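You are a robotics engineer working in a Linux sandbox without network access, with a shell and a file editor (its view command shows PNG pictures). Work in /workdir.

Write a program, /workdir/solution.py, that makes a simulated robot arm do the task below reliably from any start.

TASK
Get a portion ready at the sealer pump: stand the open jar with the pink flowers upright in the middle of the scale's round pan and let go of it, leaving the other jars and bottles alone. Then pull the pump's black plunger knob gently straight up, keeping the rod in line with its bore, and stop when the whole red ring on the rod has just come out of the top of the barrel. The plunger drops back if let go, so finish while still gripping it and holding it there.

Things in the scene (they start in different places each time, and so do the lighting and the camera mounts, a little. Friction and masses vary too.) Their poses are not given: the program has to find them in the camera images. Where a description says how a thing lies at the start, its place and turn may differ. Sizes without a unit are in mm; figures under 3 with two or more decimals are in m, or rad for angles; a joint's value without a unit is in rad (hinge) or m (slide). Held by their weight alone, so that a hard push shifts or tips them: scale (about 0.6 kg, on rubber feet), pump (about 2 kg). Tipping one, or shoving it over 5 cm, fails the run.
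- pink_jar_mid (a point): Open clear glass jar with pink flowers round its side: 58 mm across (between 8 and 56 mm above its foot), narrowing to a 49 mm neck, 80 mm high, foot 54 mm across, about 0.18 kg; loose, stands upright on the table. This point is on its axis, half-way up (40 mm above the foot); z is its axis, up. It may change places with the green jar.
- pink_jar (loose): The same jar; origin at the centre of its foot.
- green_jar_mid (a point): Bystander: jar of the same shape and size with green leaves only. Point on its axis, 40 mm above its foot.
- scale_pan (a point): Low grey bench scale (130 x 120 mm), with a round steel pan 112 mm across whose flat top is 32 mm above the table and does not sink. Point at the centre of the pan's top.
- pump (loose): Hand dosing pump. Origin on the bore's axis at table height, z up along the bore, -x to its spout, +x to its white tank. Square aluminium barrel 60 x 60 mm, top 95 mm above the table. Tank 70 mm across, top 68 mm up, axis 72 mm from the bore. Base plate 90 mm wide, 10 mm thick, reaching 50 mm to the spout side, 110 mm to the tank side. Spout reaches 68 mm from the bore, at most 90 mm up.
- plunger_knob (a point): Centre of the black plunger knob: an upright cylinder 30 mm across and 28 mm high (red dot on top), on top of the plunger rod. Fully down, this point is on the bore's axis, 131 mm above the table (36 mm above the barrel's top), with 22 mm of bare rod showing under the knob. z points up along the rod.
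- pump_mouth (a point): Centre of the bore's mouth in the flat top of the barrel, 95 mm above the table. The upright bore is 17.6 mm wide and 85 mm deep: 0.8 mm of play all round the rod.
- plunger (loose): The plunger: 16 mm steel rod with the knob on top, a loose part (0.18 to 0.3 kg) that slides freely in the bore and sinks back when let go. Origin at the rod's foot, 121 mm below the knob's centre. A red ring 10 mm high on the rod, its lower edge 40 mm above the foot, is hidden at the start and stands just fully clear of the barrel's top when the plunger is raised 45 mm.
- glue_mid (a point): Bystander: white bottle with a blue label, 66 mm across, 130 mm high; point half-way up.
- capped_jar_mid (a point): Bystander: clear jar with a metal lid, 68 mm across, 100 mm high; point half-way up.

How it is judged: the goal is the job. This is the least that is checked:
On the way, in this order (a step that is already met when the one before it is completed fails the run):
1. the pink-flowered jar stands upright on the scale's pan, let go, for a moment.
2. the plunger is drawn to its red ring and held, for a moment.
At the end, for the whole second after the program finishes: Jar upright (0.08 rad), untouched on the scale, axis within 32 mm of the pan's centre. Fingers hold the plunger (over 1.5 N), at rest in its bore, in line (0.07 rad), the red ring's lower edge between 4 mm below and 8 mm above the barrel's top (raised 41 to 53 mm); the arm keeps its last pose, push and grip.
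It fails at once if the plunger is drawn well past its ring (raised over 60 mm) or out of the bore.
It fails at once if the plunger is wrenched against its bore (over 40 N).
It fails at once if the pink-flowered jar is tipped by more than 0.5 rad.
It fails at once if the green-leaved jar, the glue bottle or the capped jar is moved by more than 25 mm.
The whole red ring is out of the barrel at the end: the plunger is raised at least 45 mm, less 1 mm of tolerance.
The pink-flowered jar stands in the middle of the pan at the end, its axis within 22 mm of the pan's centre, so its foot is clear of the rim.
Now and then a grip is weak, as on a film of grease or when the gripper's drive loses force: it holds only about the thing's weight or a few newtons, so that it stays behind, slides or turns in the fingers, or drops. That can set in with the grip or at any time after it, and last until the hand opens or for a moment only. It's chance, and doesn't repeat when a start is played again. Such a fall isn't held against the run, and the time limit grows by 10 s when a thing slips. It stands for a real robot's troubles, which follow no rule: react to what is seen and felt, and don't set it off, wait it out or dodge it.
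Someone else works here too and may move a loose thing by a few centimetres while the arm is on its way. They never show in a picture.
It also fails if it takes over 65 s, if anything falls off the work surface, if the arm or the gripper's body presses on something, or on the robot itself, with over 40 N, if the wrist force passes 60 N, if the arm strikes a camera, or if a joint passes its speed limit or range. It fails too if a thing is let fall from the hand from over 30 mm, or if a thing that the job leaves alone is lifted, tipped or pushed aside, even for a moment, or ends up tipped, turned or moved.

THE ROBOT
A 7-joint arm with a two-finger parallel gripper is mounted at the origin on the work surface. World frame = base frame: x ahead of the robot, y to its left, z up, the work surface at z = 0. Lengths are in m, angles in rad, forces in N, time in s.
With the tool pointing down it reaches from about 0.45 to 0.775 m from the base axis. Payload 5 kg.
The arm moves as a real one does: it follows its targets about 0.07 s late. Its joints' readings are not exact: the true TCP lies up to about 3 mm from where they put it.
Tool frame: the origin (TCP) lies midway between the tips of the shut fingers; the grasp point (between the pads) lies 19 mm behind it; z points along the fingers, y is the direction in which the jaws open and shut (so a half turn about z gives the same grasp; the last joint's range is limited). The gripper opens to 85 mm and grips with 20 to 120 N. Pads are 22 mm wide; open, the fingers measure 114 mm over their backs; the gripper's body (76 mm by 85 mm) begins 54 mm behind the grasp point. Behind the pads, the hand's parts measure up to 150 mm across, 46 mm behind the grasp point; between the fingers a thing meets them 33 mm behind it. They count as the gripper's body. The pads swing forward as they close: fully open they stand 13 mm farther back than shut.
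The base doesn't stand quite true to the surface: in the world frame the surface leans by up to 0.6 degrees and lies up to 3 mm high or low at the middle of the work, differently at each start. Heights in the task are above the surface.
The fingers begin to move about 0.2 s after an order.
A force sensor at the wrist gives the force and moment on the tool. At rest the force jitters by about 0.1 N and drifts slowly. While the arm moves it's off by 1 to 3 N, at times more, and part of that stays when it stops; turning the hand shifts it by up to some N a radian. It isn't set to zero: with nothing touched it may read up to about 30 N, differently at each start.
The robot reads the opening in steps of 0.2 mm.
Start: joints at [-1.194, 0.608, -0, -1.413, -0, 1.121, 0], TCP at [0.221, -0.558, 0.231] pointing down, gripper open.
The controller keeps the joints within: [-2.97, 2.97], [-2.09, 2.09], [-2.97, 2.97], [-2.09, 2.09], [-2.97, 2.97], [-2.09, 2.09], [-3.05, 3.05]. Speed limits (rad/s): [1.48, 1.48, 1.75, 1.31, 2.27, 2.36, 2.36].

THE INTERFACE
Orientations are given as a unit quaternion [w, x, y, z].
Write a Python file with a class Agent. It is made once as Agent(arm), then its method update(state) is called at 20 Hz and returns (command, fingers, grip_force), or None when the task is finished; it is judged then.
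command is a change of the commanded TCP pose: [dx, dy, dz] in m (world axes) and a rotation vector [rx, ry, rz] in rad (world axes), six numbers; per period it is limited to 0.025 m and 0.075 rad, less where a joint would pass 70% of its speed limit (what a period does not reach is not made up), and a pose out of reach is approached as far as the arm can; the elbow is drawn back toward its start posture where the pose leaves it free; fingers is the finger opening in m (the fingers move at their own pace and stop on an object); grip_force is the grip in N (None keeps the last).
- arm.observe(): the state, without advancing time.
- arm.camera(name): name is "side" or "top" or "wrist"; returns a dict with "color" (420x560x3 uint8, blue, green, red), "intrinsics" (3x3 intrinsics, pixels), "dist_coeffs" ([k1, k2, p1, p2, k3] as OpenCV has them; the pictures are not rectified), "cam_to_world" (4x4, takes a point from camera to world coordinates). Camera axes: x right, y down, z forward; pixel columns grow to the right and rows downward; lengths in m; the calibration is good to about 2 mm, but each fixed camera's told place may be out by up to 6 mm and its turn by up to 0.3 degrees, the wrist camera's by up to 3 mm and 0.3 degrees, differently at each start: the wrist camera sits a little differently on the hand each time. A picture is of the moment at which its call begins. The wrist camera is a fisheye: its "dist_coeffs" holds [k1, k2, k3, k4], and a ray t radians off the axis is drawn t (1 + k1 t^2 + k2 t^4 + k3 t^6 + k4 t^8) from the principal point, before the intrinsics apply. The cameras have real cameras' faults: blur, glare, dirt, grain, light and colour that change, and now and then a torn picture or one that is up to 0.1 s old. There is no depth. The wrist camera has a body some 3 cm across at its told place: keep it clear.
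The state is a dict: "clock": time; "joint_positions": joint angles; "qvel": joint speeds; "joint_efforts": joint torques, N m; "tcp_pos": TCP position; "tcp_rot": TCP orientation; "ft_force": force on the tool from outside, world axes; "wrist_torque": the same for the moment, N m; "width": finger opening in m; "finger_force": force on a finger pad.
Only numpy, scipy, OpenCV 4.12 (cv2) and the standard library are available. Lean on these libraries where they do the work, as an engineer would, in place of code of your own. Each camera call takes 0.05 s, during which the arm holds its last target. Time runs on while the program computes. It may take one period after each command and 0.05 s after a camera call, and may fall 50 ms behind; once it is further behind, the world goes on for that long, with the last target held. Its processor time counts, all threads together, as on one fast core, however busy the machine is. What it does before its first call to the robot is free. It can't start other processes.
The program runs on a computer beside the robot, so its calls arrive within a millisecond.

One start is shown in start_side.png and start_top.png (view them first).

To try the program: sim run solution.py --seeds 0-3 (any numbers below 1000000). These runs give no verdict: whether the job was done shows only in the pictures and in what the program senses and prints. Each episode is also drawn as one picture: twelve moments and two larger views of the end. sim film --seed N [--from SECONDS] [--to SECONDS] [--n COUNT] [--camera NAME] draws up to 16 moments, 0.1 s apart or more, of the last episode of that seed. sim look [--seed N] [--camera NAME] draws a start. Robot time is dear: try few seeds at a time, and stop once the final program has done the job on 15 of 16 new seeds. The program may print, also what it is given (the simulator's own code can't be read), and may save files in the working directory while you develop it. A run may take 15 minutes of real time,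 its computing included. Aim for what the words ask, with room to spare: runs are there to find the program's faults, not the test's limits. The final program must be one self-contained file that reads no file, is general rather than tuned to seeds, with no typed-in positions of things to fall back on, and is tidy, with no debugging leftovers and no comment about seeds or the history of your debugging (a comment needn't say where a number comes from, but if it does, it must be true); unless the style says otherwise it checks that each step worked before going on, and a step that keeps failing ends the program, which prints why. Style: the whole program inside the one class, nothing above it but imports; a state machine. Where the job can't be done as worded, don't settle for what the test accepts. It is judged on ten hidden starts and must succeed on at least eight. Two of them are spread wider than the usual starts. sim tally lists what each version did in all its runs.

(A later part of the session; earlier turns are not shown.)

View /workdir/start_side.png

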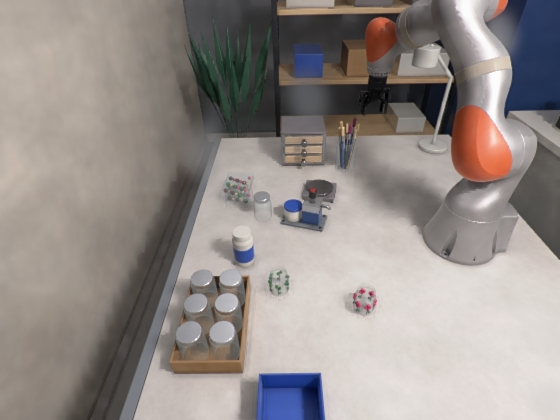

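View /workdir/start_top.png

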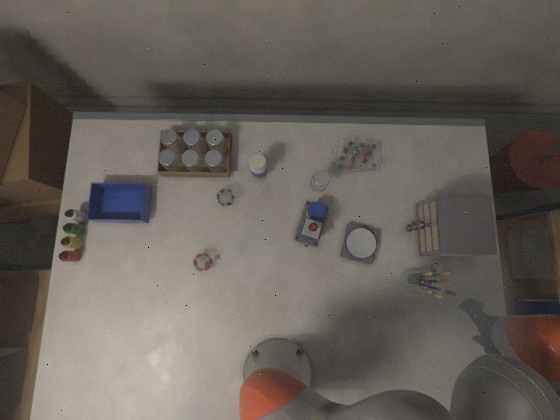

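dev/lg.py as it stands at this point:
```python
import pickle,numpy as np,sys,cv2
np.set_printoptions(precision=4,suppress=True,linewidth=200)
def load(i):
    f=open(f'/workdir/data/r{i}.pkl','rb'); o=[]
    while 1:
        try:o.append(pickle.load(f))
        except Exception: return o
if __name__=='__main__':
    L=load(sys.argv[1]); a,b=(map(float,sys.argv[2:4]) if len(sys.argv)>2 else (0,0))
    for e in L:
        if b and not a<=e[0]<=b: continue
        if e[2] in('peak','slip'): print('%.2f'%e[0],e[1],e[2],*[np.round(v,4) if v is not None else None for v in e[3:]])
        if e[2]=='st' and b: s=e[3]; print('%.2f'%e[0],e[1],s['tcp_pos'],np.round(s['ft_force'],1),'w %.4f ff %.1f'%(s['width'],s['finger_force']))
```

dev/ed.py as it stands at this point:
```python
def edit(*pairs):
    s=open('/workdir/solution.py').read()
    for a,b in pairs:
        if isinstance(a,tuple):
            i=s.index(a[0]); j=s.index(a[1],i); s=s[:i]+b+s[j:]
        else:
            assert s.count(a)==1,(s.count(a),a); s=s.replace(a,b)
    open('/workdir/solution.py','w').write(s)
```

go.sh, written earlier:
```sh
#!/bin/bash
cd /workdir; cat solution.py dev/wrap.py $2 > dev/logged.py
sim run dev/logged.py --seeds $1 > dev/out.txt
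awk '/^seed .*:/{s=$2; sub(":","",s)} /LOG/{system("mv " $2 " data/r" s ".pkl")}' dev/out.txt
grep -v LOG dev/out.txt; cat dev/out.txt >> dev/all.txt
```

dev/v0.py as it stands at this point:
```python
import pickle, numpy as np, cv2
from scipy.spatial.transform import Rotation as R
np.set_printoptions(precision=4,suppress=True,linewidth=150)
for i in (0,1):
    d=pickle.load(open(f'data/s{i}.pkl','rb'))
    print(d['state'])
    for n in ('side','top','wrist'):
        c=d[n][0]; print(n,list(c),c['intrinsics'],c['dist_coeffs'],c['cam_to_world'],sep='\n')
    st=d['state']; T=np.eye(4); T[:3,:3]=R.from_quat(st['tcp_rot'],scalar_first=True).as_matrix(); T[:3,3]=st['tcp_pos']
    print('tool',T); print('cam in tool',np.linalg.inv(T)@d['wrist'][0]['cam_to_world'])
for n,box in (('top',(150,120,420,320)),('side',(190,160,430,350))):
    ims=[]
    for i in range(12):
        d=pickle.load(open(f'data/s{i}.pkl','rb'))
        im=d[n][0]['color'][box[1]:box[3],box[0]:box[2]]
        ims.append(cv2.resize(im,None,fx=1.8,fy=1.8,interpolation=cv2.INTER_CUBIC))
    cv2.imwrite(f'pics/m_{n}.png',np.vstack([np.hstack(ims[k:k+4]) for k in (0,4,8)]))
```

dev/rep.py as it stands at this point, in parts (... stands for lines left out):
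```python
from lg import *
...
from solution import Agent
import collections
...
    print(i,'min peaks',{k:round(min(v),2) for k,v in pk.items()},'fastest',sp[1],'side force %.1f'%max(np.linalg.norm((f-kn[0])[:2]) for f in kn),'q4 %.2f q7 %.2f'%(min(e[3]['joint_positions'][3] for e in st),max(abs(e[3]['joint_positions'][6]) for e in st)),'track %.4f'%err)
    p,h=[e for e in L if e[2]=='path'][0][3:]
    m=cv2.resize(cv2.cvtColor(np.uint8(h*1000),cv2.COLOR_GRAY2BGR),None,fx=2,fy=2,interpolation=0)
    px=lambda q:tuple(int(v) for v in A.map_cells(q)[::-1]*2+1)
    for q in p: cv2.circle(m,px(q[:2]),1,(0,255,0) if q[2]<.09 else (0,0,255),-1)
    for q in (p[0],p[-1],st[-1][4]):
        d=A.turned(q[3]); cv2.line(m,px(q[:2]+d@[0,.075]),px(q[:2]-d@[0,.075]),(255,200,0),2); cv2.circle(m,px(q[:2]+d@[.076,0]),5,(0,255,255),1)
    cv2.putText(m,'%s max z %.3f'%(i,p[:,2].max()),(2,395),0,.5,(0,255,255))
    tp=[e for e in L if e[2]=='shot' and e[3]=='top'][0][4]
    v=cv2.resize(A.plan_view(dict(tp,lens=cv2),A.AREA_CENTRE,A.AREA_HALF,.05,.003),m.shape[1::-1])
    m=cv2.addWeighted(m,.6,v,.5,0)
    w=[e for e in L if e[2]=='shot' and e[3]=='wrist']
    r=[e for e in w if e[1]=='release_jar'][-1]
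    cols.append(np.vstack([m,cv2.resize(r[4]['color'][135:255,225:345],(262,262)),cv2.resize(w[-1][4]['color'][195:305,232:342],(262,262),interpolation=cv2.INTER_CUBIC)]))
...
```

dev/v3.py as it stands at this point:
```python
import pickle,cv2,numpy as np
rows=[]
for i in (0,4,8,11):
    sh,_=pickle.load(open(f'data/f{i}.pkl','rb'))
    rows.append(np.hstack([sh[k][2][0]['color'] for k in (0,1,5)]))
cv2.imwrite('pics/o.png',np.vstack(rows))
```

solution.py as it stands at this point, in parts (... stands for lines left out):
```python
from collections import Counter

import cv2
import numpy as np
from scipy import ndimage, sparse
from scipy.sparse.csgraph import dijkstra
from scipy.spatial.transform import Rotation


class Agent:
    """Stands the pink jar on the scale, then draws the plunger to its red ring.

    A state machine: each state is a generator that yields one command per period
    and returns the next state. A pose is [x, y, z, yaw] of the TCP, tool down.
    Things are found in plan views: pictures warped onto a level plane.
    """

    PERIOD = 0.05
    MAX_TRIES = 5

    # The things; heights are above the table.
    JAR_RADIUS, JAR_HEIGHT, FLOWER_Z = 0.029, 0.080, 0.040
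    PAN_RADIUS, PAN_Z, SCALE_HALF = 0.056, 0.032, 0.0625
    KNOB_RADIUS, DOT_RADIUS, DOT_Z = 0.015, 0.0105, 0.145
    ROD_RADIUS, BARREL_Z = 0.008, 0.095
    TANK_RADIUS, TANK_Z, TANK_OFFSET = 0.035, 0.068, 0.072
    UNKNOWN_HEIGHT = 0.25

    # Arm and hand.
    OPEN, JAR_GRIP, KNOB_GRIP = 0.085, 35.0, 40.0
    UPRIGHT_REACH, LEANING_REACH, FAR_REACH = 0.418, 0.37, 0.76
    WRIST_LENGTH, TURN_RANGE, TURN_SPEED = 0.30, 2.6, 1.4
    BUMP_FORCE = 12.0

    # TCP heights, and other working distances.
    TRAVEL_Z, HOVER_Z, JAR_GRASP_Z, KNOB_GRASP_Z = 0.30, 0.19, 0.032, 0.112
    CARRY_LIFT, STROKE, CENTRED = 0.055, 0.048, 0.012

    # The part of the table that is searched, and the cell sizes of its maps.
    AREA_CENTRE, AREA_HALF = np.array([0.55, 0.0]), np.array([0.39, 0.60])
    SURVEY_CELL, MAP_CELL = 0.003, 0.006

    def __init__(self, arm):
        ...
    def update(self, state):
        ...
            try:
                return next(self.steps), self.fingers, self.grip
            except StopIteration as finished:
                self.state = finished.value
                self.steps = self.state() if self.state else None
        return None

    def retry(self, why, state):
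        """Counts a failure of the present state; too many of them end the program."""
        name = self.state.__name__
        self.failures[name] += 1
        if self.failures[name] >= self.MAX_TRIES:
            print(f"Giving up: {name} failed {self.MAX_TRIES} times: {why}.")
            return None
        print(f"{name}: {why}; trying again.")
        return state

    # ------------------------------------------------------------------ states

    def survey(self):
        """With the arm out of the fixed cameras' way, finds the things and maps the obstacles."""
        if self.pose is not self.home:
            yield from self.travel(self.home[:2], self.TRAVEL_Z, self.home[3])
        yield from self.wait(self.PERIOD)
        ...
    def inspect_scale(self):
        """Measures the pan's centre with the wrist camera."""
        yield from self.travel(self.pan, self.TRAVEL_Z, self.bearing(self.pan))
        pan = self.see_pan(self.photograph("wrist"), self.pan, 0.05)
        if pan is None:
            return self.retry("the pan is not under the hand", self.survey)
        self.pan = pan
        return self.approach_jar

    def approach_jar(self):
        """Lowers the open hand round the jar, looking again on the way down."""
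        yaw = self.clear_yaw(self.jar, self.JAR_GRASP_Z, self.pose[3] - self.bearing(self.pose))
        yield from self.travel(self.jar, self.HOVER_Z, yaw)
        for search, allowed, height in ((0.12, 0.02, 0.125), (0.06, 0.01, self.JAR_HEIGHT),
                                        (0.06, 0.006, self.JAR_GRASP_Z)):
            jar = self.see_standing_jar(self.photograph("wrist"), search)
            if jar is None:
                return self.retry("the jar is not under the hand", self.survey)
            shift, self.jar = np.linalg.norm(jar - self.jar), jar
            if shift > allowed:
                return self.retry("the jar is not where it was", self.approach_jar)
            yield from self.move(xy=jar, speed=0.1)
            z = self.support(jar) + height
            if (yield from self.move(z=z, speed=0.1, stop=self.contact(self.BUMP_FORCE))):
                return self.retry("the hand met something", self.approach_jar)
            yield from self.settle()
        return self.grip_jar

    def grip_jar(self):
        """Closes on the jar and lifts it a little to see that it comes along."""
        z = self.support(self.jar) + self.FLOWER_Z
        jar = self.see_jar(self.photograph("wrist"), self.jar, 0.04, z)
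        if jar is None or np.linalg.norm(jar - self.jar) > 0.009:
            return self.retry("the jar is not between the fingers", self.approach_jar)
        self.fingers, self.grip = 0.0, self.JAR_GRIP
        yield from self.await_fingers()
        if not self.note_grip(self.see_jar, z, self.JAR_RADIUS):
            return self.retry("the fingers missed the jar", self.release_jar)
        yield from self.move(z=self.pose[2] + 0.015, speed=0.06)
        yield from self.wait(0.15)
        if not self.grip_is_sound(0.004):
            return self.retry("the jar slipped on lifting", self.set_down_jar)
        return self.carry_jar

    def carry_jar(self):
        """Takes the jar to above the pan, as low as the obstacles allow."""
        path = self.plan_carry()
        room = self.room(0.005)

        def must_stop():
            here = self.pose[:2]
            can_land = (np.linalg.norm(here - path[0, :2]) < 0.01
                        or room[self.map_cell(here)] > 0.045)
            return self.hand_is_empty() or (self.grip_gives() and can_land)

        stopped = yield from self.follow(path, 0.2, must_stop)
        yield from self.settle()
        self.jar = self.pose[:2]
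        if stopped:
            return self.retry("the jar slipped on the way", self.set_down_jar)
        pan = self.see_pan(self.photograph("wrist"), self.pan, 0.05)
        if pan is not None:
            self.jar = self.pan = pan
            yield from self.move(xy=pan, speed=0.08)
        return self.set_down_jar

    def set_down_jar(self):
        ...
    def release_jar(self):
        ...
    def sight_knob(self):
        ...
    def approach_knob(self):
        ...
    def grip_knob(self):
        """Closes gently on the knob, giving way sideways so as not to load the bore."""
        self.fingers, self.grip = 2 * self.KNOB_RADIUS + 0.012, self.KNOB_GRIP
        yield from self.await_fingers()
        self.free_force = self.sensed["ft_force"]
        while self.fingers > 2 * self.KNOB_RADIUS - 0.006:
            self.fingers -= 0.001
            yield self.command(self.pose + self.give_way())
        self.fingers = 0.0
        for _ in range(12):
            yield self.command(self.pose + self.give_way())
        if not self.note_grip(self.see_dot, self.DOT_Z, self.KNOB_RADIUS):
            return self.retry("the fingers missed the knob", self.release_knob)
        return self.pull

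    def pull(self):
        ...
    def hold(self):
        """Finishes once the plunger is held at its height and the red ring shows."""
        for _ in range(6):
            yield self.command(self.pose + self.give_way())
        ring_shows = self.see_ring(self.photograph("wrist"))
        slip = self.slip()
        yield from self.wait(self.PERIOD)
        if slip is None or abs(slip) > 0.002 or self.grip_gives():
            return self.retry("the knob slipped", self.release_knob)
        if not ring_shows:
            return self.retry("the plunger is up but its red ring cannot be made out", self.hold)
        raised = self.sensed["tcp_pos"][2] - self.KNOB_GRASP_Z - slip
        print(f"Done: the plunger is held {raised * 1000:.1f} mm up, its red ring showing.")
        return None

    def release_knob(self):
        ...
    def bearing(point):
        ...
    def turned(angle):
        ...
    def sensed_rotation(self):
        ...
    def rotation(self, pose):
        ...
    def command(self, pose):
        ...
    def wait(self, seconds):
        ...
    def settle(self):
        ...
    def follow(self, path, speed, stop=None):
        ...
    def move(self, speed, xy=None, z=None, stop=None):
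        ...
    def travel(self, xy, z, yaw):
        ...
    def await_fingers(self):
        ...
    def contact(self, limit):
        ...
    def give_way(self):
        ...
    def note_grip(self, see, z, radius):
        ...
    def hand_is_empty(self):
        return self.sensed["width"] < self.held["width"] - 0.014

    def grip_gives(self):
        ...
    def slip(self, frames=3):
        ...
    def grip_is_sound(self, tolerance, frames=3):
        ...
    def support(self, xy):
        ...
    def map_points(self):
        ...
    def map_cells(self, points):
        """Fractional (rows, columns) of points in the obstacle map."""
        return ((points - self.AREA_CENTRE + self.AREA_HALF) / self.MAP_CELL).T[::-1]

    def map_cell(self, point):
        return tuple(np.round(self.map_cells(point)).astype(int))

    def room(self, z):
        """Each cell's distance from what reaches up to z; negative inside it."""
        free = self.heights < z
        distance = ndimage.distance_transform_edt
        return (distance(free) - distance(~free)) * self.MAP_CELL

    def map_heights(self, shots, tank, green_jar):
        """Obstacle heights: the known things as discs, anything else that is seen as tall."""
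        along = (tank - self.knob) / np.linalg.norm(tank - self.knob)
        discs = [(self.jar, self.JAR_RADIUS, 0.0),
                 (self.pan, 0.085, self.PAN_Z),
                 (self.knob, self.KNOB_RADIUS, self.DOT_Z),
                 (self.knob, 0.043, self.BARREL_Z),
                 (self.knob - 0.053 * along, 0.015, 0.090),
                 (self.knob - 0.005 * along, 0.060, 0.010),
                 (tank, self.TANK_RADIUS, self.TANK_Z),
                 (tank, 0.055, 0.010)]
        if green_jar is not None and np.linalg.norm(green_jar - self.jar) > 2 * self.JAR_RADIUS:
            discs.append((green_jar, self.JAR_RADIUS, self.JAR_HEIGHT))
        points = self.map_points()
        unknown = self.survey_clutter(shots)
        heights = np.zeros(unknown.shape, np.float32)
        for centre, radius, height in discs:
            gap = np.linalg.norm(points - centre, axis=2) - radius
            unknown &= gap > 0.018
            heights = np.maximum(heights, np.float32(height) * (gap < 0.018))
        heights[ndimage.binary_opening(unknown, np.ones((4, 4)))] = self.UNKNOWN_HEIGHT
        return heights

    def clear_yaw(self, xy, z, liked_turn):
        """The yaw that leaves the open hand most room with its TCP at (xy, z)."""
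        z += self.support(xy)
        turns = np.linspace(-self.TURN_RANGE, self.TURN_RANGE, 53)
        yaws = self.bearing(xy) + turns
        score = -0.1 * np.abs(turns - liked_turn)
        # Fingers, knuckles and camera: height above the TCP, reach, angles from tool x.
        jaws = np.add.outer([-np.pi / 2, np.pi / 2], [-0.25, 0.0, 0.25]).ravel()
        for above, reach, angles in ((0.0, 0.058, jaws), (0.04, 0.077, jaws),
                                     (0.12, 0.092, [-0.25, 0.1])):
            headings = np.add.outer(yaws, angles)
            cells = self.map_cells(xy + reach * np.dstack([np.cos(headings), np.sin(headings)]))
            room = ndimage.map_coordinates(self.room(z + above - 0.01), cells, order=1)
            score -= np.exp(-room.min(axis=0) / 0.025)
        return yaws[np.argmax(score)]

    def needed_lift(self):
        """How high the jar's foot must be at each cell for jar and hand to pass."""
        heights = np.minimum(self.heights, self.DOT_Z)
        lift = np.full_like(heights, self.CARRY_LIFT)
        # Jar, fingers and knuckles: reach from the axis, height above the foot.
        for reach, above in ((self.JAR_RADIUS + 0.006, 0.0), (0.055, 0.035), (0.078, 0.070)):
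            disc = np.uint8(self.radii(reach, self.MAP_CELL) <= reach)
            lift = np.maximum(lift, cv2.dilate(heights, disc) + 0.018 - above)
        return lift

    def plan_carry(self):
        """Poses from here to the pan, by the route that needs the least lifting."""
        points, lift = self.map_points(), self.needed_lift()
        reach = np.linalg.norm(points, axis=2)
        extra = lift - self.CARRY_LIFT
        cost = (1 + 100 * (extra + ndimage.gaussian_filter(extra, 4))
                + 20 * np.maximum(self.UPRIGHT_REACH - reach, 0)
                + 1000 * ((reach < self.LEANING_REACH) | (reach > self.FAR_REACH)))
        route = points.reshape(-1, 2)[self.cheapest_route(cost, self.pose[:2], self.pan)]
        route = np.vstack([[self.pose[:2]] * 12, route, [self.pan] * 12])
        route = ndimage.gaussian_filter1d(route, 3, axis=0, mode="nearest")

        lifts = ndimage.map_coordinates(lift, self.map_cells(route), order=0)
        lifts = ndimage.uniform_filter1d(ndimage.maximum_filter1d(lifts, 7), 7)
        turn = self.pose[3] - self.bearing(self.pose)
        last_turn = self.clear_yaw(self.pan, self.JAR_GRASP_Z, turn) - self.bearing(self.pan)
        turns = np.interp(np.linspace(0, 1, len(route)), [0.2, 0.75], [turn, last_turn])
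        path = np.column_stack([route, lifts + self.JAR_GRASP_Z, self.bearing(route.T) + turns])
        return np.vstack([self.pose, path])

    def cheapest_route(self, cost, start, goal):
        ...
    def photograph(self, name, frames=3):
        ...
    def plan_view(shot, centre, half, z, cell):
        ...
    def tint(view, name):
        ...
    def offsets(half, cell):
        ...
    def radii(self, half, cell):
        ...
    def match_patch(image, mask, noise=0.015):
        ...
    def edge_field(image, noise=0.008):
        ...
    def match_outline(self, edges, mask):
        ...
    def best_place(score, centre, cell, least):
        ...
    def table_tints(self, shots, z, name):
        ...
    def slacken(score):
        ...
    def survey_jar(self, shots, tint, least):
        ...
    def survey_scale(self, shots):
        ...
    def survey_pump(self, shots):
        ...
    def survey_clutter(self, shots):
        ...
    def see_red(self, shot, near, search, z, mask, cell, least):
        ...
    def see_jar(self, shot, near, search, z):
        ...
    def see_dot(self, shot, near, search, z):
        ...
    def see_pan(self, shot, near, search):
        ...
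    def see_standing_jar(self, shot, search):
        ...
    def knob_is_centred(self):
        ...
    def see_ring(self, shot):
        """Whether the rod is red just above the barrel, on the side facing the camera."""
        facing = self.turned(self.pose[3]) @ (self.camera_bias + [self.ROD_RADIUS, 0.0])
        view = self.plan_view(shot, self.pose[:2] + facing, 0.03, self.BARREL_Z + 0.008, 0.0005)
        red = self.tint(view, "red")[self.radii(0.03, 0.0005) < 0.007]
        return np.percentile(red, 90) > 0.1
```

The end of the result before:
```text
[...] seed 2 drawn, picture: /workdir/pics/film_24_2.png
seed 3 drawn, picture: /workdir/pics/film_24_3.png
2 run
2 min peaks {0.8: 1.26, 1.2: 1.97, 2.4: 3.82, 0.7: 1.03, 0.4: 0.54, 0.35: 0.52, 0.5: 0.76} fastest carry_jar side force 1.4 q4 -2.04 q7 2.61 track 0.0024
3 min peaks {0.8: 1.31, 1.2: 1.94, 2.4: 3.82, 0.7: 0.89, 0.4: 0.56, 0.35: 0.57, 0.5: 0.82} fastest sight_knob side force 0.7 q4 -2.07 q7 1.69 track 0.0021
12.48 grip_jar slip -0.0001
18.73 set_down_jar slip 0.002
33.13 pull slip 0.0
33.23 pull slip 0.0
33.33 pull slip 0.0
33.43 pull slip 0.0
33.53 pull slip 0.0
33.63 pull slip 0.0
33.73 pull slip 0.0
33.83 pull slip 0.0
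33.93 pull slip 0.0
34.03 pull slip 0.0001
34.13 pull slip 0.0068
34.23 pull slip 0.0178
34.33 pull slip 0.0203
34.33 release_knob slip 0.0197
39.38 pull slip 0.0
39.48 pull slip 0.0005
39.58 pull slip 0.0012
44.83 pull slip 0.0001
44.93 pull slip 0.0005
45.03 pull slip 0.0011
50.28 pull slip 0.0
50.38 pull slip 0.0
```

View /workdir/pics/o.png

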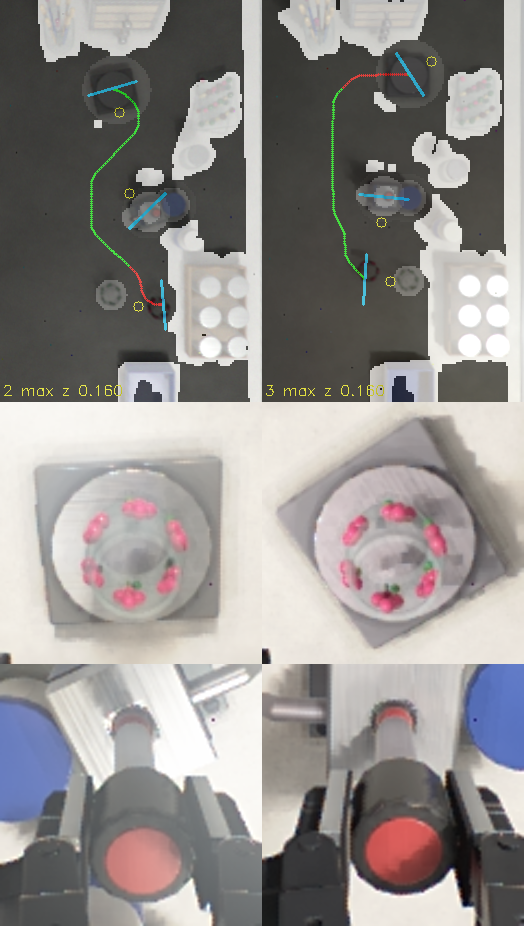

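```bash
cd /workdir; python3 dev/lg.py 2 38.2 40.5;  python3 dev/lg.py 2 43.8 45.1; for s in 2 3; do python3 dev/lg.py $s | grep "jar\|scale"; done
cat > dev/ring.py <<'EOF'
from lg import *
sys.path.insert(0,'/workdir')
from solution import Agent
A=Agent.__new__(Agent)
for i in sys.argv[1:]:
    L=load(i); w=[e for e in L if e[2]=='shot' and e[3]=='wrist']; pose=[e for e in L if e[2]=='st'][-1][4]
    o=[]
    pl=[e for e in w if e[1]=='pull']
    for e in (pl[-12],w[-1]):
        s=dict(e[4],lens=cv2.fisheye); zt=s['cam_to_world'][2,3]-.1414+.033
        d=A.see_dot(s,pose[:2],.02,zt)
        dot=np.median(A.tint(A.plan_view(s,d,.03,zt,.0005),'red')[A.radii(.03,.0005)<.007])
        red=A.tint(A.plan_view(s,d+A.turned(pose[3])@[.008,0],.03,.103,.0005),'red')[A.radii(.03,.0005)<.007]
        o+= [dot,np.percentile(red,90),np.percentile(red,90)/dot]
    print(i,np.round(o,2))
EOF
python3 dev/ring.py 0 2 3 4 7 8 9 11
```

```text
38.23 grip_knob [0.5986 0.0305 0.112 ] [ -0.8  -5.3 -17.7] w 0.0351 ff 0.0
38.28 grip_knob [0.5986 0.0305 0.112 ] [ -0.8  -5.  -17.7] w 0.0339 ff 0.0
38.33 grip_knob [0.5986 0.0305 0.112 ] [ -0.8  -5.  -17.7] w 0.0330 ff 0.0
38.38 grip_knob [0.5986 0.0305 0.112 ] [ -0.8  -4.8 -17.4] w 0.0321 ff 0.0
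38.43 grip_knob [0.5986 0.0305 0.112 ] [ -0.7  -4.9 -17.5] w 0.0311 ff 0.0
38.48 grip_knob [0.5986 0.0305 0.112 ] [ -0.9  -4.5 -17.6] w 0.0300 ff 0.7
38.53 grip_knob [0.5986 0.0305 0.1121] [ -1.4  -4.3 -15.3] w 0.0295 ff 19.6
38.58 grip_knob [0.5986 0.0305 0.1121] [ -1.6  -4.2 -13.5] w 0.0290 ff 39.1
38.63 grip_knob [0.5986 0.0305 0.1121] [ -1.5  -4.2 -13.5] w 0.0290 ff 39.1
38.68 grip_knob [0.5986 0.0305 0.1121] [ -1.7  -4.1 -13.7] w 0.0290 ff 39.1
38.73 grip_knob [0.5986 0.0305 0.1121] [ -1.6  -4.  -13.6] w 0.0290 ff 39.1
38.78 grip_knob [0.5986 0.0305 0.1121] [ -0.9  -4.5 -17.5] w 0.0292 ff 21.2
38.83 grip_knob [0.5986 0.0305 0.112 ] [ -0.8  -4.6 -16.6] w 0.0295 ff 13.0
38.88 grip_knob [0.5986 0.0305 0.112 ] [ -1.2  -4.3 -16.4] w 0.0297 ff 11.8
38.93 grip_knob [0.5986 0.0305 0.112 ] [ -1.1  -4.3 -16.4] w 0.0297 ff 11.6
38.98 grip_knob [0.5986 0.0305 0.112 ] [ -1.2  -4.5 -16.3] w 0.0297 ff 11.6
39.03 grip_knob [0.5986 0.0305 0.112 ] [ -1.   -4.4 -16.7] w 0.0297 ff 11.6
39.08 grip_knob [0.5986 0.0305 0.112 ] [ -1.1  -4.3 -16.6] w 0.0297 ff 11.6
39.13 grip_knob [0.5986 0.0305 0.112 ] [ -1.   -4.4 -16.5] w 0.0297 ff 11.6
39.18 grip_knob peak 0.9589 0.5 0.0005 [0.5992 0.0321]
39.18 pull [0.5986 0.0305 0.112 ] [ -1.1  -4.1 -16.4] w 0.0297 ff 11.6
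39.38 pull peak 0.9598 0.5 0.0005 [0.5991 0.0321]
39.38 pull slip 0.0
39.38 pull [0.5985 0.0305 0.1121] [ -1.   -4.6 -18.8] w 0.0297 ff 11.4
39.48 pull peak 0.9549 0.5 0.0005 [0.5989 0.0319]
39.48 pull slip 0.0005
39.48 pull [0.5985 0.0305 0.1125] [ -0.9  -4.9 -19.1] w 0.0297 ff 11.2
39.58 pull peak 0.9508 0.5 0.0005 [0.5986 0.0315]
39.58 pull slip 0.0012
39.58 release_knob [0.5985 0.0305 0.1132] [ -0.9  -4.9 -19.3] w 0.0297 ff 11.0
39.68 release_knob [0.5986 0.0305 0.114 ] [ -1.   -4.7 -18.7] w 0.0297 ff 10.9
39.73 release_knob [0.5986 0.0305 0.114 ] [ -1.   -4.8 -18.5] w 0.0297 ff 10.9
39.78 release_knob [0.5986 0.0305 0.114 ] [ -0.9  -4.7 -18.5] w 0.0297 ff 10.9
39.83 release_knob [0.5985 0.0305 0.114 ] [ -0.9  -4.5 -18.5] w 0.0297 ff 10.9
39.88 release_knob [0.5986 0.0305 0.114 ] [ -0.6  -4.7 -17.7] w 0.0356 ff 0.0
39.93 release_knob [0.5986 0.0305 0.114 ] [ -0.8  -4.9 -17.8] w 0.0428 ff 0.0
39.98 release_knob [0.5986 0.0305 0.1141] [ -0.6  -5.  -17.9] w 0.0503 ff 0.0
40.03 release_knob [0.5986 0.0305 0.1141] [ -0.8  -5.  -17.9] w 0.0578 ff 0.0
40.08 release_knob [0.5986 0.0305 0.1141] [ -1.   -4.8 -17.8] w 0.0651 ff 0.0
40.13 release_knob [0.5986 0.0305 0.1141] [ -0.7  -4.9 -17.9] w 0.0718 ff 0.0
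40.18 release_knob [0.5986 0.0305 0.1141] [ -1.   -5.2 -17.7] w 0.0786 ff 0.0
40.23 release_knob [0.5986 0.0305 0.1141] [ -0.8  -4.8 -17.6] w 0.0842 ff 0.0
40.28 release_knob [0.5986 0.0305 0.1141] [ -0.7  -4.9 -18. ] w 0.0849 ff 0.0
40.33 release_knob [0.5986 0.0305 0.1141] [ -0.8  -4.9 -17.9] w 0.0849 ff 0.0
40.38 release_knob [0.5986 0.0305 0.1141] [ -0.8  -4.8 -17.8] w 0.0849 ff 0.0
40.43 approach_knob [0.5986 0.0305 0.1141] [ -0.6  -4.7 -17.6] w 0.0849 ff 0.0
40.48 approach_knob [0.5986 0.0305 0.1141] [ -1.2  -4.9 -17.8] w 0.0849 ff 0.0
43.83 grip_knob [0.5986 0.0305 0.112 ] [ -0.8  -4.6 -17.3] w 0.0321 ff 0.0
43.88 grip_knob [0.5986 0.0305 0.112 ] [ -0.8  -4.7 -17.5] w 0.0311 ff 0.0
43.93 grip_knob [0.5986 0.0305 0.112 ] [ -0.9  -5.4 -17.8] w 0.0300 ff 0.3
43.98 grip_knob [0.5986 0.0305 0.1121] [ -1.   -4.5 -15.4] w 0.0295 ff 19.5
44.03 grip_knob [0.5987 0.0305 0.1121] [ -1.2  -4.5 -13.8] w 0.0290 ff 39.1
44.08 grip_knob [0.5987 0.0305 0.1121] [ -1.   -4.4 -14. ] w 0.0290 ff 39.1
44.13 grip_knob [0.5987 0.0305 0.1121] [ -1.2  -4.8 -13.9] w 0.0290 ff 39.1
44.18 grip_knob [0.5987 0.0305 0.1121] [ -1.1  -4.7 -14.2] w 0.0290 ff 39.1
44.23 grip_knob [0.5987 0.0305 0.1121] [ -0.8  -4.7 -18.6] w 0.0292 ff 21.2
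44.28 grip_knob [0.5986 0.0305 0.112 ] [ -0.9  -4.5 -16.9] w 0.0297 ff 9.2
44.33 grip_knob [0.5986 0.0305 0.112 ] [ -0.8  -4.6 -17.1] w 0.0297 ff 8.0
44.38 grip_knob [0.5986 0.0305 0.112 ] [ -0.7  -4.6 -17.1] w 0.0297 ff 7.9
44.43 grip_knob [0.5986 0.0305 0.112 ] [ -0.9  -4.7 -17. ] w 0.0297 ff 7.9
44.48 grip_knob [0.5986 0.0305 0.112 ] [ -0.8  -4.4 -16.9] w 0.0297 ff 7.9
44.53 grip_knob [0.5986 0.0305 0.112 ] [ -0.9  -4.6 -17. ] w 0.0297 ff 7.9
44.58 grip_knob [0.5986 0.0305 0.112 ] [ -1.   -4.7 -17. ] w 0.0297 ff 7.9
44.63 grip_knob peak 0.9585 0.5 0.0005 [0.5991 0.0321]
44.63 pull [0.5986 0.0305 0.112 ] [ -0.7  -4.5 -17. ] w 0.0297 ff 7.9
44.83 pull peak 0.9592 0.5 0.0005 [0.5991 0.0321]
44.83 pull slip 0.0001
44.83 pull [0.5986 0.0305 0.1121] [ -1.   -4.5 -18.9] w 0.0297 ff 7.8
44.93 pull peak 0.9542 0.5 0.0005 [0.5989 0.0318]
44.93 pull slip 0.0005
44.93 pull [0.5985 0.0305 0.1126] [ -1.1  -4.9 -19. ] w 0.0297 ff 7.7
45.03 pull peak 0.9537 0.5 0.0005 [0.5986 0.0315]
45.03 pull slip 0.0011
45.03 release_knob [0.5986 0.0305 0.1132] [ -1.2  -4.8 -18.8] w 0.0297 ff 7.6
2.93 inspect_scale peak 0.8013 0.4 0.002 [ 0.4952 -0.3377]
6.23 approach_jar peak 0.706 0.35 0.001 [0.6473 0.3125]
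6.23 approach_jar peak 0.7124 0.35 0.001 [0.6473 0.3125]
8.03 approach_jar peak 0.6877 0.35 0.001 [0.6478 0.3121]
8.03 approach_jar peak 0.6927 0.35 0.001 [0.6478 0.3121]
9.43 approach_jar peak 0.6647 0.35 0.001 [0.6482 0.3119]
9.43 approach_jar peak 0.6667 0.35 0.001 [0.6482 0.3119]
10.88 grip_jar peak 0.5565 0.35 0.001 [0.6486 0.3117]
11.63 grip_jar peak 0.5192 0.35 0.001 [0.6489 0.3137]
12.48 grip_jar peak 0.5262 0.35 0.001 [0.6489 0.3137]
12.48 grip_jar slip -0.0001
18.08 carry_jar peak 0.5395 0.4 0.002 [ 0.4988 -0.3341]
18.73 set_down_jar peak 0.6089 0.35 0.001 [0.6477 0.3135]
18.73 set_down_jar slip 0.002
23.03 release_jar peak 0.6979 0.35 0.001 [ 0.5008 -0.3327]
23.03 release_jar peak 0.6858 0.35 0.001 [ 0.5008 -0.3326]
23.03 release_jar peak 0.7709 0.4 0.002 [ 0.4995 -0.3373]
3.12 inspect_scale peak 0.8484 0.4 0.002 [ 0.6002 -0.3791]
5.97 approach_jar peak 0.7163 0.35 0.001 [0.4651 0.236 ]
5.97 approach_jar peak 0.7227 0.35 0.001 [0.4651 0.236 ]
6.78 approach_jar peak 0.7258 0.35 0.001 [0.465  0.2363]
6.78 approach_jar peak 0.7269 0.35 0.001 [0.465  0.2363]
8.43 approach_jar peak 0.7029 0.35 0.001 [0.4653 0.2358]
8.43 approach_jar peak 0.7069 0.35 0.001 [0.4653 0.2358]
9.82 approach_jar peak 0.6777 0.35 0.001 [0.4656 0.2355]
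9.82 approach_jar peak 0.6794 0.35 0.001 [0.4656 0.2355]
11.28 grip_jar peak 0.6296 0.35 0.001 [0.4661 0.2351]
12.03 grip_jar peak 0.5856 0.35 0.001 [0.4664 0.2353]
12.88 grip_jar peak 0.5921 0.35 0.001 [0.4664 0.2353]
12.88 grip_jar slip -0.0
18.18 carry_jar peak 0.5611 0.4 0.002 [ 0.6055 -0.3811]
18.82 set_down_jar peak 0.5748 0.35 0.001 [0.4661 0.2355]
18.82 set_down_jar slip -0.0004
22.52 release_jar peak 0.6982 0.35 0.001 [ 0.6055 -0.3804]
22.52 release_jar peak 0.7015 0.35 0.001 [ 0.6055 -0.3804]
22.52 release_jar peak 0.7794 0.4 0.002 [ 0.6003 -0.3785]
0 [0.37 0.02 0.05 0.37 0.23 0.63]
2 [0.28 0.   0.   0.3  0.08 0.27]
3 [0.56 0.04 0.06 0.52 0.38 0.73]
4 [0.24 0.07 0.28 0.21 0.15 0.7 ]
7 [0.33 0.01 0.03 0.36 0.34 0.94]
8 [0.45 0.02 0.04 0.44 0.16 0.37]
9 [0.24 0.   0.   0.23 0.24 1.01]
11 [0.28 0.05 0.2  0.31 0.12 0.37]
```

```bash
cd /workdir; sed -i 's|o+= .*|o+= [np.percentile(red,95),np.percentile(red,95)-np.median(red)]|' dev/ring.py; python3 dev/ring.py 0 2 3 4 7 8 9 11
cat > dev/e3.py <<'EOF'
from ed import edit
edit(('np.percentile(red, 90) > 0.1','np.percentile(red, 95) - np.median(red) > 0.06'),('MAX_TRIES = 5','MAX_TRIES = 6'))
EOF
python3 dev/e3.py
cat > dev/inj.py <<'EOF'


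_B2 = Agent
class Agent(_B2):
    n1 = 0
    def update(s, st):
        if s.state.__name__ == 'carry_jar' and s.n1 == 0 and s.pose[1] < 0.1: s.n1 = 1
        drop = s.pan[0] < .5 if s.pan is not None else False
        if s.n1 == 1 and not drop:
            st = dict(st, finger_force=10.0)
            if s.fingers > .08: s.n1 = 9
        out = super().update(st)
        if out is None: return out
        c, f, g = out
        if drop and 1 <= s.n1 < 4: s.n1 += 1; f = .06
        return c, f, g
EOF
dev/go.sh 1,5 dev/inj.py
```

```text
0 [0.03 0.03 0.25 0.17]
2 [0.   0.   0.09 0.07]
3 [0.05 0.03 0.43 0.37]
4 [0.11 0.1  0.16 0.1 ]
7 [0.02 0.02 0.39 0.32]
8 [0.03 0.03 0.19 0.15]
9 [0.01 0.01 0.27 0.25]
11 [0.08 0.08 0.13 0.13]
seed 1: ran (54.91 s, 0.16 s of it while the program computed)
  peaks (forces smoothed over 0.04 s; joint_speed as a share of its limit): {'wrist_N': 22.04, 'joint_speed': 0.55}
  printed:
    carry_jar: the jar slipped on the way; trying again.
    Placed: the jar stands 3 mm from the pan's centre.
    pull: the knob slipped; trying again.
    Done: the plunger is held 47.7 mm up, its red ring showing.
    survey@0.0 inspect_scale@0.1 approach_jar@3.3 grip_jar@10.5 carry_jar@12.1 set_down_jar@14.7 release_jar@17.5 approach_jar@19.4 grip_jar@25.5 carry_jar@27.1 set_down_jar@30.4 release_jar@32.6 sight_knob@34.3 approach_knob@38.7 grip_knob@41.2 pull@43.6 release_knob@44.8 approach_knob@46.1 grip_knob@47.9 pull@50.2 hold@52.9 None@53.6
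seed 5: stopped at 65.00 s: out of time (65.0 s, 1.09 s of it while the program computed)
  peaks (forces smoothed over 0.04 s; joint_speed as a share of its limit): {'wrist_N': 10.6, 'joint_speed': 0.4}
  printed:
    carry_jar: the jar slipped on the way; trying again.
    release_jar: no upright jar is to be seen; trying again.
    approach_jar: the jar is not under the hand; trying again.
    approach_jar: the jar is not under the hand; trying again.
    approach_jar: the jar is not under the hand; trying again.
    approach_jar: the jar is not under the hand; trying again.
    approach_jar: the jar is not under the hand; trying again.
seed 1 drawn, picture: /workdir/pics/film_26_1.png
seed 5 drawn, picture: /workdir/pics/film_26_5.png
2 run
```

```bash
cd /workdir; python3 dev/lg.py 5 | head -32; python3 dev/lg.py 5 12.5 15.5 | grep -v "ff 37" | head -30; sim film --seed 5 --from 13.2 --to 14.7 --n 16 --camera wrist
```

```text
0.05 survey peak 1.2792 0.8 0.003 [0.5609 0.3283]
0.05 survey peak 2.1645 1.2 0.003 [ 0.3791 -0.1944]
0.05 survey peak 3.8383 2.4 0.003 [ 0.6223 -0.0554]
0.05 survey peak 3.8383 2.4 0.003 [ 0.6916 -0.0672]
0.05 survey peak 0.9222 0.7 0.003 [0.4266 0.2668]
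3.02 inspect_scale peak 0.7696 0.4 0.002 [ 0.3809 -0.1955]
5.67 approach_jar peak 0.7466 0.35 0.001 [0.563  0.3259]
5.67 approach_jar peak 0.7488 0.35 0.001 [0.563  0.3259]
7.32 approach_jar peak 0.7182 0.35 0.001 [0.5631 0.3257]
7.32 approach_jar peak 0.7205 0.35 0.001 [0.5631 0.3257]
8.72 approach_jar peak 0.6876 0.35 0.001 [0.563  0.3256]
8.72 approach_jar peak 0.6877 0.35 0.001 [0.563  0.3256]
9.87 grip_jar peak 0.5946 0.35 0.001 [0.5631 0.3256]
10.62 grip_jar peak 0.5465 0.35 0.001 [0.5635 0.3254]
11.47 grip_jar peak 0.5527 0.35 0.001 [0.5635 0.3253]
11.47 grip_jar slip -0.0
15.92 release_jar peak 0.2549 0.35 0.001 None
19.82 survey peak 0.948 0.8 0.003 [0.4237 0.0794]
19.82 survey peak 2.1739 1.2 0.003 [ 0.3792 -0.1945]
19.82 survey peak 3.8465 2.4 0.003 [ 0.6223 -0.0554]
19.82 survey peak 3.8465 2.4 0.003 [ 0.6916 -0.0672]
19.82 survey peak 0.9175 0.7 0.003 [0.4266 0.2671]
22.18 inspect_scale peak 0.7697 0.4 0.002 [ 0.381  -0.1956]
24.23 approach_jar peak 0.3006 0.35 0.001 None
28.18 survey peak 0.9443 0.8 0.003 [0.4237 0.0794]
28.18 survey peak 2.1739 1.2 0.003 [ 0.3792 -0.1945]
28.18 survey peak 3.8432 2.4 0.003 [ 0.6222 -0.0554]
28.18 survey peak 3.8432 2.4 0.003 [ 0.6916 -0.0672]
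28.18 survey peak 0.9298 0.7 0.003 [0.4266 0.267 ]
30.53 inspect_scale peak 0.7675 0.4 0.002 [ 0.3809 -0.1956]
32.58 approach_jar peak 0.3003 0.35 0.001 None
36.53 survey peak 0.9442 0.8 0.003 [0.4236 0.0794]
13.47 carry_jar [0.4539 0.0717 0.087 ] [  2.4 -15.1  -2.2] w 0.0599 ff 0.0
13.52 carry_jar [0.448  0.0655 0.087 ] [ -2.2 -20.2  -2.5] w 0.0599 ff 0.0
13.57 carry_jar [0.4462 0.0636 0.087 ] [  1.2 -16.4  -2.5] w 0.0599 ff 0.0
13.62 carry_jar [0.4462 0.0635 0.0871] [  2.5 -15.1  -3.1] w 0.0541 ff 0.0
13.67 carry_jar [0.4462 0.0637 0.087 ] [  2.9 -14.4  -1. ] w 0.0468 ff 0.8
13.72 set_down_jar [0.4463 0.0638 0.0871] [  2.8 -15.2  -2.9] w 0.0393 ff 0.0
13.77 set_down_jar [0.4463 0.0638 0.087 ] [  2.6 -15.1  -3. ] w 0.0318 ff 0.1
13.82 set_down_jar [0.4463 0.0638 0.087 ] [  2.7 -14.9  -2.4] w 0.0243 ff 0.2
13.87 release_jar [0.4463 0.0638 0.087 ] [  2.9 -14.9  -2.9] w 0.0166 ff 0.1
13.92 release_jar [0.4463 0.0638 0.087 ] [  2.8 -14.9  -2.8] w 0.0091 ff 0.1
13.97 release_jar [0.4463 0.0638 0.087 ] [  3.1 -14.5  -1.6] w 0.0016 ff 3.2
14.02 release_jar [0.4463 0.0638 0.087 ] [  2.9 -15.3  -2.8] w 0.0000 ff 0.0
14.07 release_jar [0.4463 0.0638 0.087 ] [  2.7 -15.3  -2.9] w 0.0000 ff 0.0
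14.12 release_jar [0.4463 0.0638 0.087 ] [  3.  -15.1  -2.8] w 0.0059 ff 0.0
14.17 release_jar [0.4462 0.0638 0.087 ] [  2.8 -15.2  -2.8] w 0.0133 ff 0.0
14.22 release_jar [0.4463 0.0638 0.087 ] [  2.4 -15.3  -2.8] w 0.0208 ff 0.0
14.27 release_jar [0.4462 0.0638 0.087 ] [  2.7 -15.4  -2.7] w 0.0283 ff 0.0
14.32 release_jar [0.4463 0.0638 0.087 ] [  2.6 -15.4  -2.7] w 0.0358 ff 0.0
14.37 release_jar [0.4462 0.0638 0.087 ] [  2.6 -15.3  -2.8] w 0.0433 ff 0.0
14.42 release_jar [0.4462 0.0638 0.087 ] [  2.8 -15.3  -2.8] w 0.0508 ff 0.0
14.47 release_jar [0.4463 0.0638 0.087 ] [  2.8 -15.4  -2.9] w 0.0580 ff 0.0
14.52 release_jar [0.4462 0.0638 0.087 ] [  2.6 -15.   -2.8] w 0.0653 ff 0.0
14.57 release_jar [0.4462 0.0638 0.087 ] [  2.7 -15.   -3. ] w 0.0723 ff 0.0
14.62 release_jar [0.4462 0.0638 0.087 ] [  2.6 -15.3  -2.8] w 0.0789 ff 0.0
14.67 release_jar [0.4462 0.0638 0.087 ] [  2.8 -15.4  -2.7] w 0.0845 ff 0.0
14.72 release_jar [0.4463 0.0638 0.087 ] [  2.8 -15.4  -2.8] w 0.0849 ff 0.0
14.77 release_jar [0.4463 0.0638 0.087 ] [  2.6 -15.2  -2.7] w 0.0849 ff 0.0
14.82 release_jar [0.4462 0.0638 0.087 ] [  2.6 -15.2  -2.9] w 0.0849 ff 0.0
14.87 release_jar [0.4462 0.0638 0.087 ] [  2.7 -15.3  -2.7] w 0.0849 ff 0.0
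14.92 release_jar [0.4462 0.0638 0.0871] [  2.7 -15.1  -3. ] w 0.0849 ff 0.0
picture: /workdir/pics/part_0_5.png
```

View /workdir/pics/part_0_5.png

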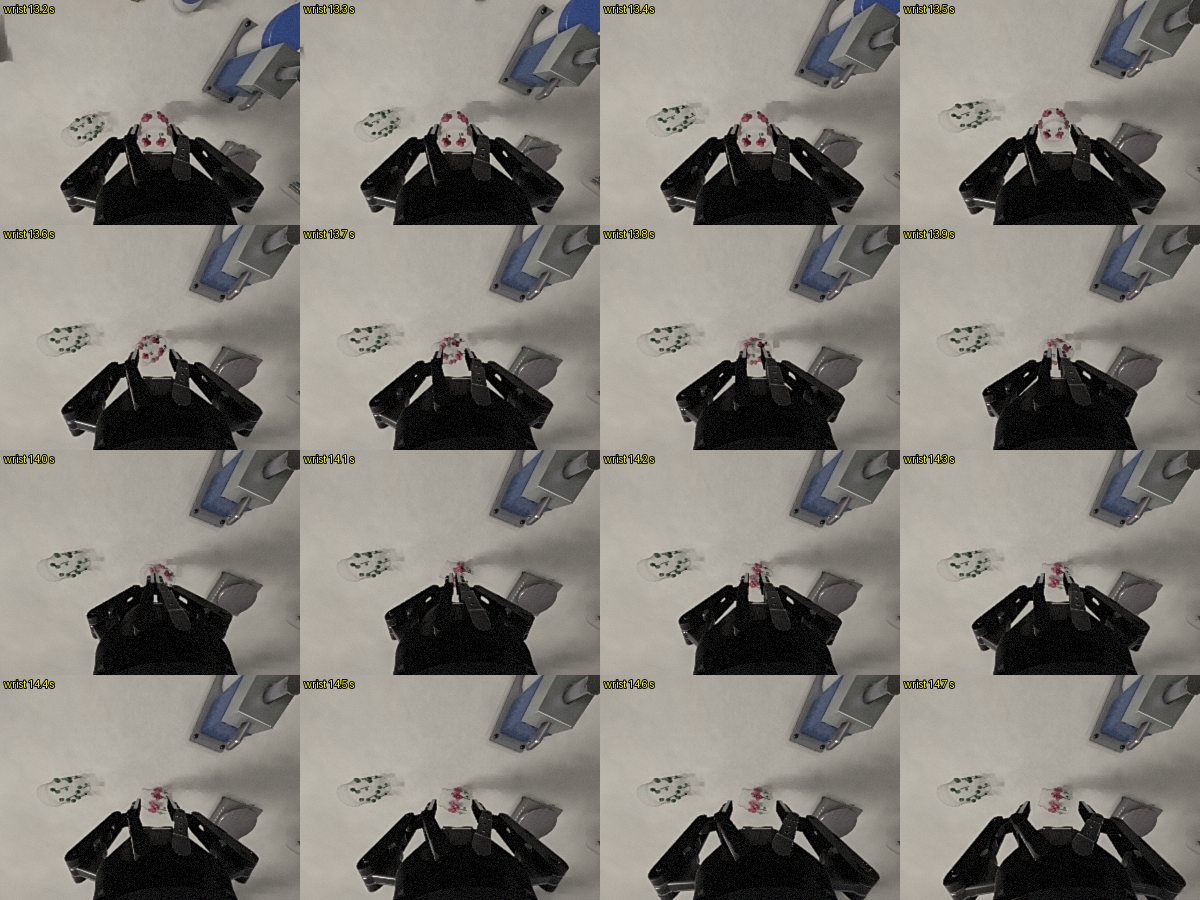

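```bash
cd /workdir; cat > dev/e4.py <<'EOF'
from ed import edit
edit(
('''    MAX_TRIES = 6
''',''),
(('    def retry(','    # ------------------------------------------------------------------ states'),'''    def retry(self, why, state, tries=6):
        """Counts a fall-back to another state; too many of the same end the program."""
        name = self.state.__name__
        self.failures[name, state] += 1
        if self.failures[name, state] >= tries:
            print(f"Giving up: {name} failed {tries} times: {why}.")
            return None
        print(f"{name}: {why}; trying again.")
        return state

'''),
('"the pan is not under the hand", self.survey','"the pan is not under the hand", self.survey, tries=3'),
('"the jar is not under the hand", self.survey','"no upright jar is under the hand", self.survey, tries=3'),
('''    BUMP_FORCE = 12.0
''','''    BUMP_FORCE, SQUEEZE = 12.0, 0.007
    # Fingers, knuckles and camera: height above the TCP, reach, angles from tool x.
    JAWS = np.add.outer([-np.pi / 2, np.pi / 2], [-0.25, 0.0, 0.25]).ravel()
    HAND = ((0.0, 0.058, JAWS), (0.04, 0.077, JAWS), (0.12, 0.092, (-0.25, 0.1)))
'''),
('CARRY_LIFT, STROKE, CENTRED = 0.055, 0.048, 0.012','CARRY_LIFT, CLEARANCE, STROKE, CENTRED = 0.018, 0.024, 0.048, 0.012'),
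('self.fingers, self.grip = 0.0, self.JAR_GRIP','self.fingers, self.grip = 2 * self.JAR_RADIUS - self.SQUEEZE, self.JAR_GRIP'),
('z=self.pose[2] + 0.015','z=self.pose[2] + 0.012'),
('''        room = self.room(0.005)
''',''),
(('            here = self.pose[:2]','            return self.hand_is_empty() or'),'''            can_land = (np.linalg.norm(self.pose[:2] - path[0, :2]) < 0.01
                        or self.needed_lift(self.pose[None])[0] == 0)
'''),
('self.follow(path, 0.2, must_stop)','self.follow(path, 0.18, must_stop)'),
('2 * self.KNOB_RADIUS - 0.006:','2 * self.KNOB_RADIUS - self.SQUEEZE:'),
('''        self.fingers = 0.0
        for _ in range(12):''','''        for _ in range(6):'''),
('self.sensed["width"] < self.held["width"] - 0.014','self.sensed["width"] < self.fingers + 0.001'),
(('        # Fingers, knuckles and camera: height above the TCP, reach, angles from tool x.\n        jaws','            room = ndimage.map_c'),'''        for above, reach, angles in self.HAND:
            cells = self.cells_around(xy, yaws, reach, angles)
'''),
('room.min(axis=0)','room.min(axis=1)'),
('''    def room(self''','''    def cells_around(self, xy, yaws, reach, angles):
        """Map cells at `reach` from xy: one row per yaw, one column per angle from it."""
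        headings = np.add.outer(angles, yaws)
        return self.map_cells(xy + reach * np.dstack([np.cos(headings), np.sin(headings)]))

    def room(self'''),
(('    def needed_lift(','        route = points.reshape'),'''    def needed_lift(self, poses):
        """How high the jar's foot must be at each pose for jar and hand to clear the things."""
        jar = (-self.JAR_GRASP_Z, self.JAR_RADIUS + 0.004, np.arange(12) * np.pi / 6)
        lift = np.zeros(len(poses))
        for above, reach, angles in (jar, *self.HAND):
            cells = self.cells_around(poses[:, :2], poses[:, 3], reach, angles)
            top = ndimage.map_coordinates(self.heights, cells, order=0).max(axis=1)
            needed = np.minimum(top, self.DOT_Z) + self.CLEARANCE - self.JAR_GRASP_Z - above
            lift = np.maximum(lift, needed * (top > 0))
        return lift

    def plan_carry(self):
        """Poses from here to the pan, by a route that needs little lifting."""
        points = self.map_points()
        reach = np.linalg.norm(points, axis=2)
        cost = (1 + 12 * expit((0.05 - self.room(self.PAN_Z + 0.005)) / 0.014)
                + 2 * (self.room(0.005) < self.JAR_RADIUS)
                + 20 * np.maximum(self.UPRIGHT_REACH - reach, 0)
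                + 1000 * ((reach < self.LEANING_REACH) | (reach > self.FAR_REACH)))
'''),
(('        lifts = ndimage.map_coordinates(lift','        turn = self.pose[3] - self.bearing(self.pose)\n        last'),''),
('''        path = np.column_stack([route, lifts + self.JAR_GRASP_Z, self.bearing(route.T) + turns])
''','''        path = np.column_stack([route, np.zeros(len(route)), self.bearing(route.T) + turns])
        lifts = ndimage.maximum_filter1d(np.maximum(self.needed_lift(path), self.CARRY_LIFT), 7)
        path[:, 2] = self.JAR_GRASP_Z + ndimage.uniform_filter1d(lifts, 5)
'''),
('''import Rotation
''','''import Rotation
from scipy.special import expit
'''),
('unknown = self.survey_clutter(shots)','unknown = ndimage.binary_closing(self.survey_clutter(shots), iterations=2)'),
('np.ones((4, 4))','np.ones((6, 6))'),
)
EOF
python3 dev/e4.py
cat > dev/off.py <<'EOF'
from lg import *
sys.path.insert(0,'/workdir')
from solution import Agent
import itertools
class Arm:
    def __init__(s,d): s.d=d; s.it={n:itertools.cycle(d[n]) for n in('top','side')}
    def observe(s): return s.d['state']
    def camera(s,n): return next(s.it[n])
cols=[]
for i in range(12):
    d=pickle.load(open(f'data/s{i}.pkl','rb')); A=Agent(Arm(d)); list(A.survey())
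    A.pose=np.array([*A.jar,.044,A.clear_yaw(A.jar,.032,0)]); p=A.plan_carry()
    m=cv2.resize(cv2.cvtColor(np.uint8(A.heights*1000),cv2.COLOR_GRAY2BGR),None,fx=2,fy=2,interpolation=0); m[...,0]=0
    v=cv2.resize(A.plan_view(A.photograph('top'),A.AREA_CENTRE,A.AREA_HALF,.05,.003),m.shape[1::-1]); m=cv2.addWeighted(m,.25,v,.8,0)
    px=lambda q:tuple(int(v) for v in A.map_cells(q)[::-1]*2+1)
    for q in p: cv2.circle(m,px(q[:2]),1,(0,255,0) if q[2]<.052 else (255,0,255) if q[2]<.09 else (0,0,255),-1)
    for q in (p[0],p[-1],np.array([*A.knob,0,A.clear_yaw(A.knob,.112,0)])):
        r=A.turned(q[3]); cv2.line(m,px(q[:2]+r@[0,.075]),px(q[:2]-r@[0,.075]),(255,200,0),2); cv2.circle(m,px(q[:2]+r@[.076,0]),5,(255,0,0),1)
    cv2.putText(m,'%s max z %.3f'%(i,p[:,2].max()),(2,395),0,.5,(0,255,255)); cols.append(m)
cv2.imwrite('pics/o.png',cv2.resize(np.vstack([np.hstack(cols[:6]),np.hstack(cols[6:])]),None,fx=1.2,fy=1.2))
EOF
python3 dev/off.py
```

View /workdir/pics/o.png

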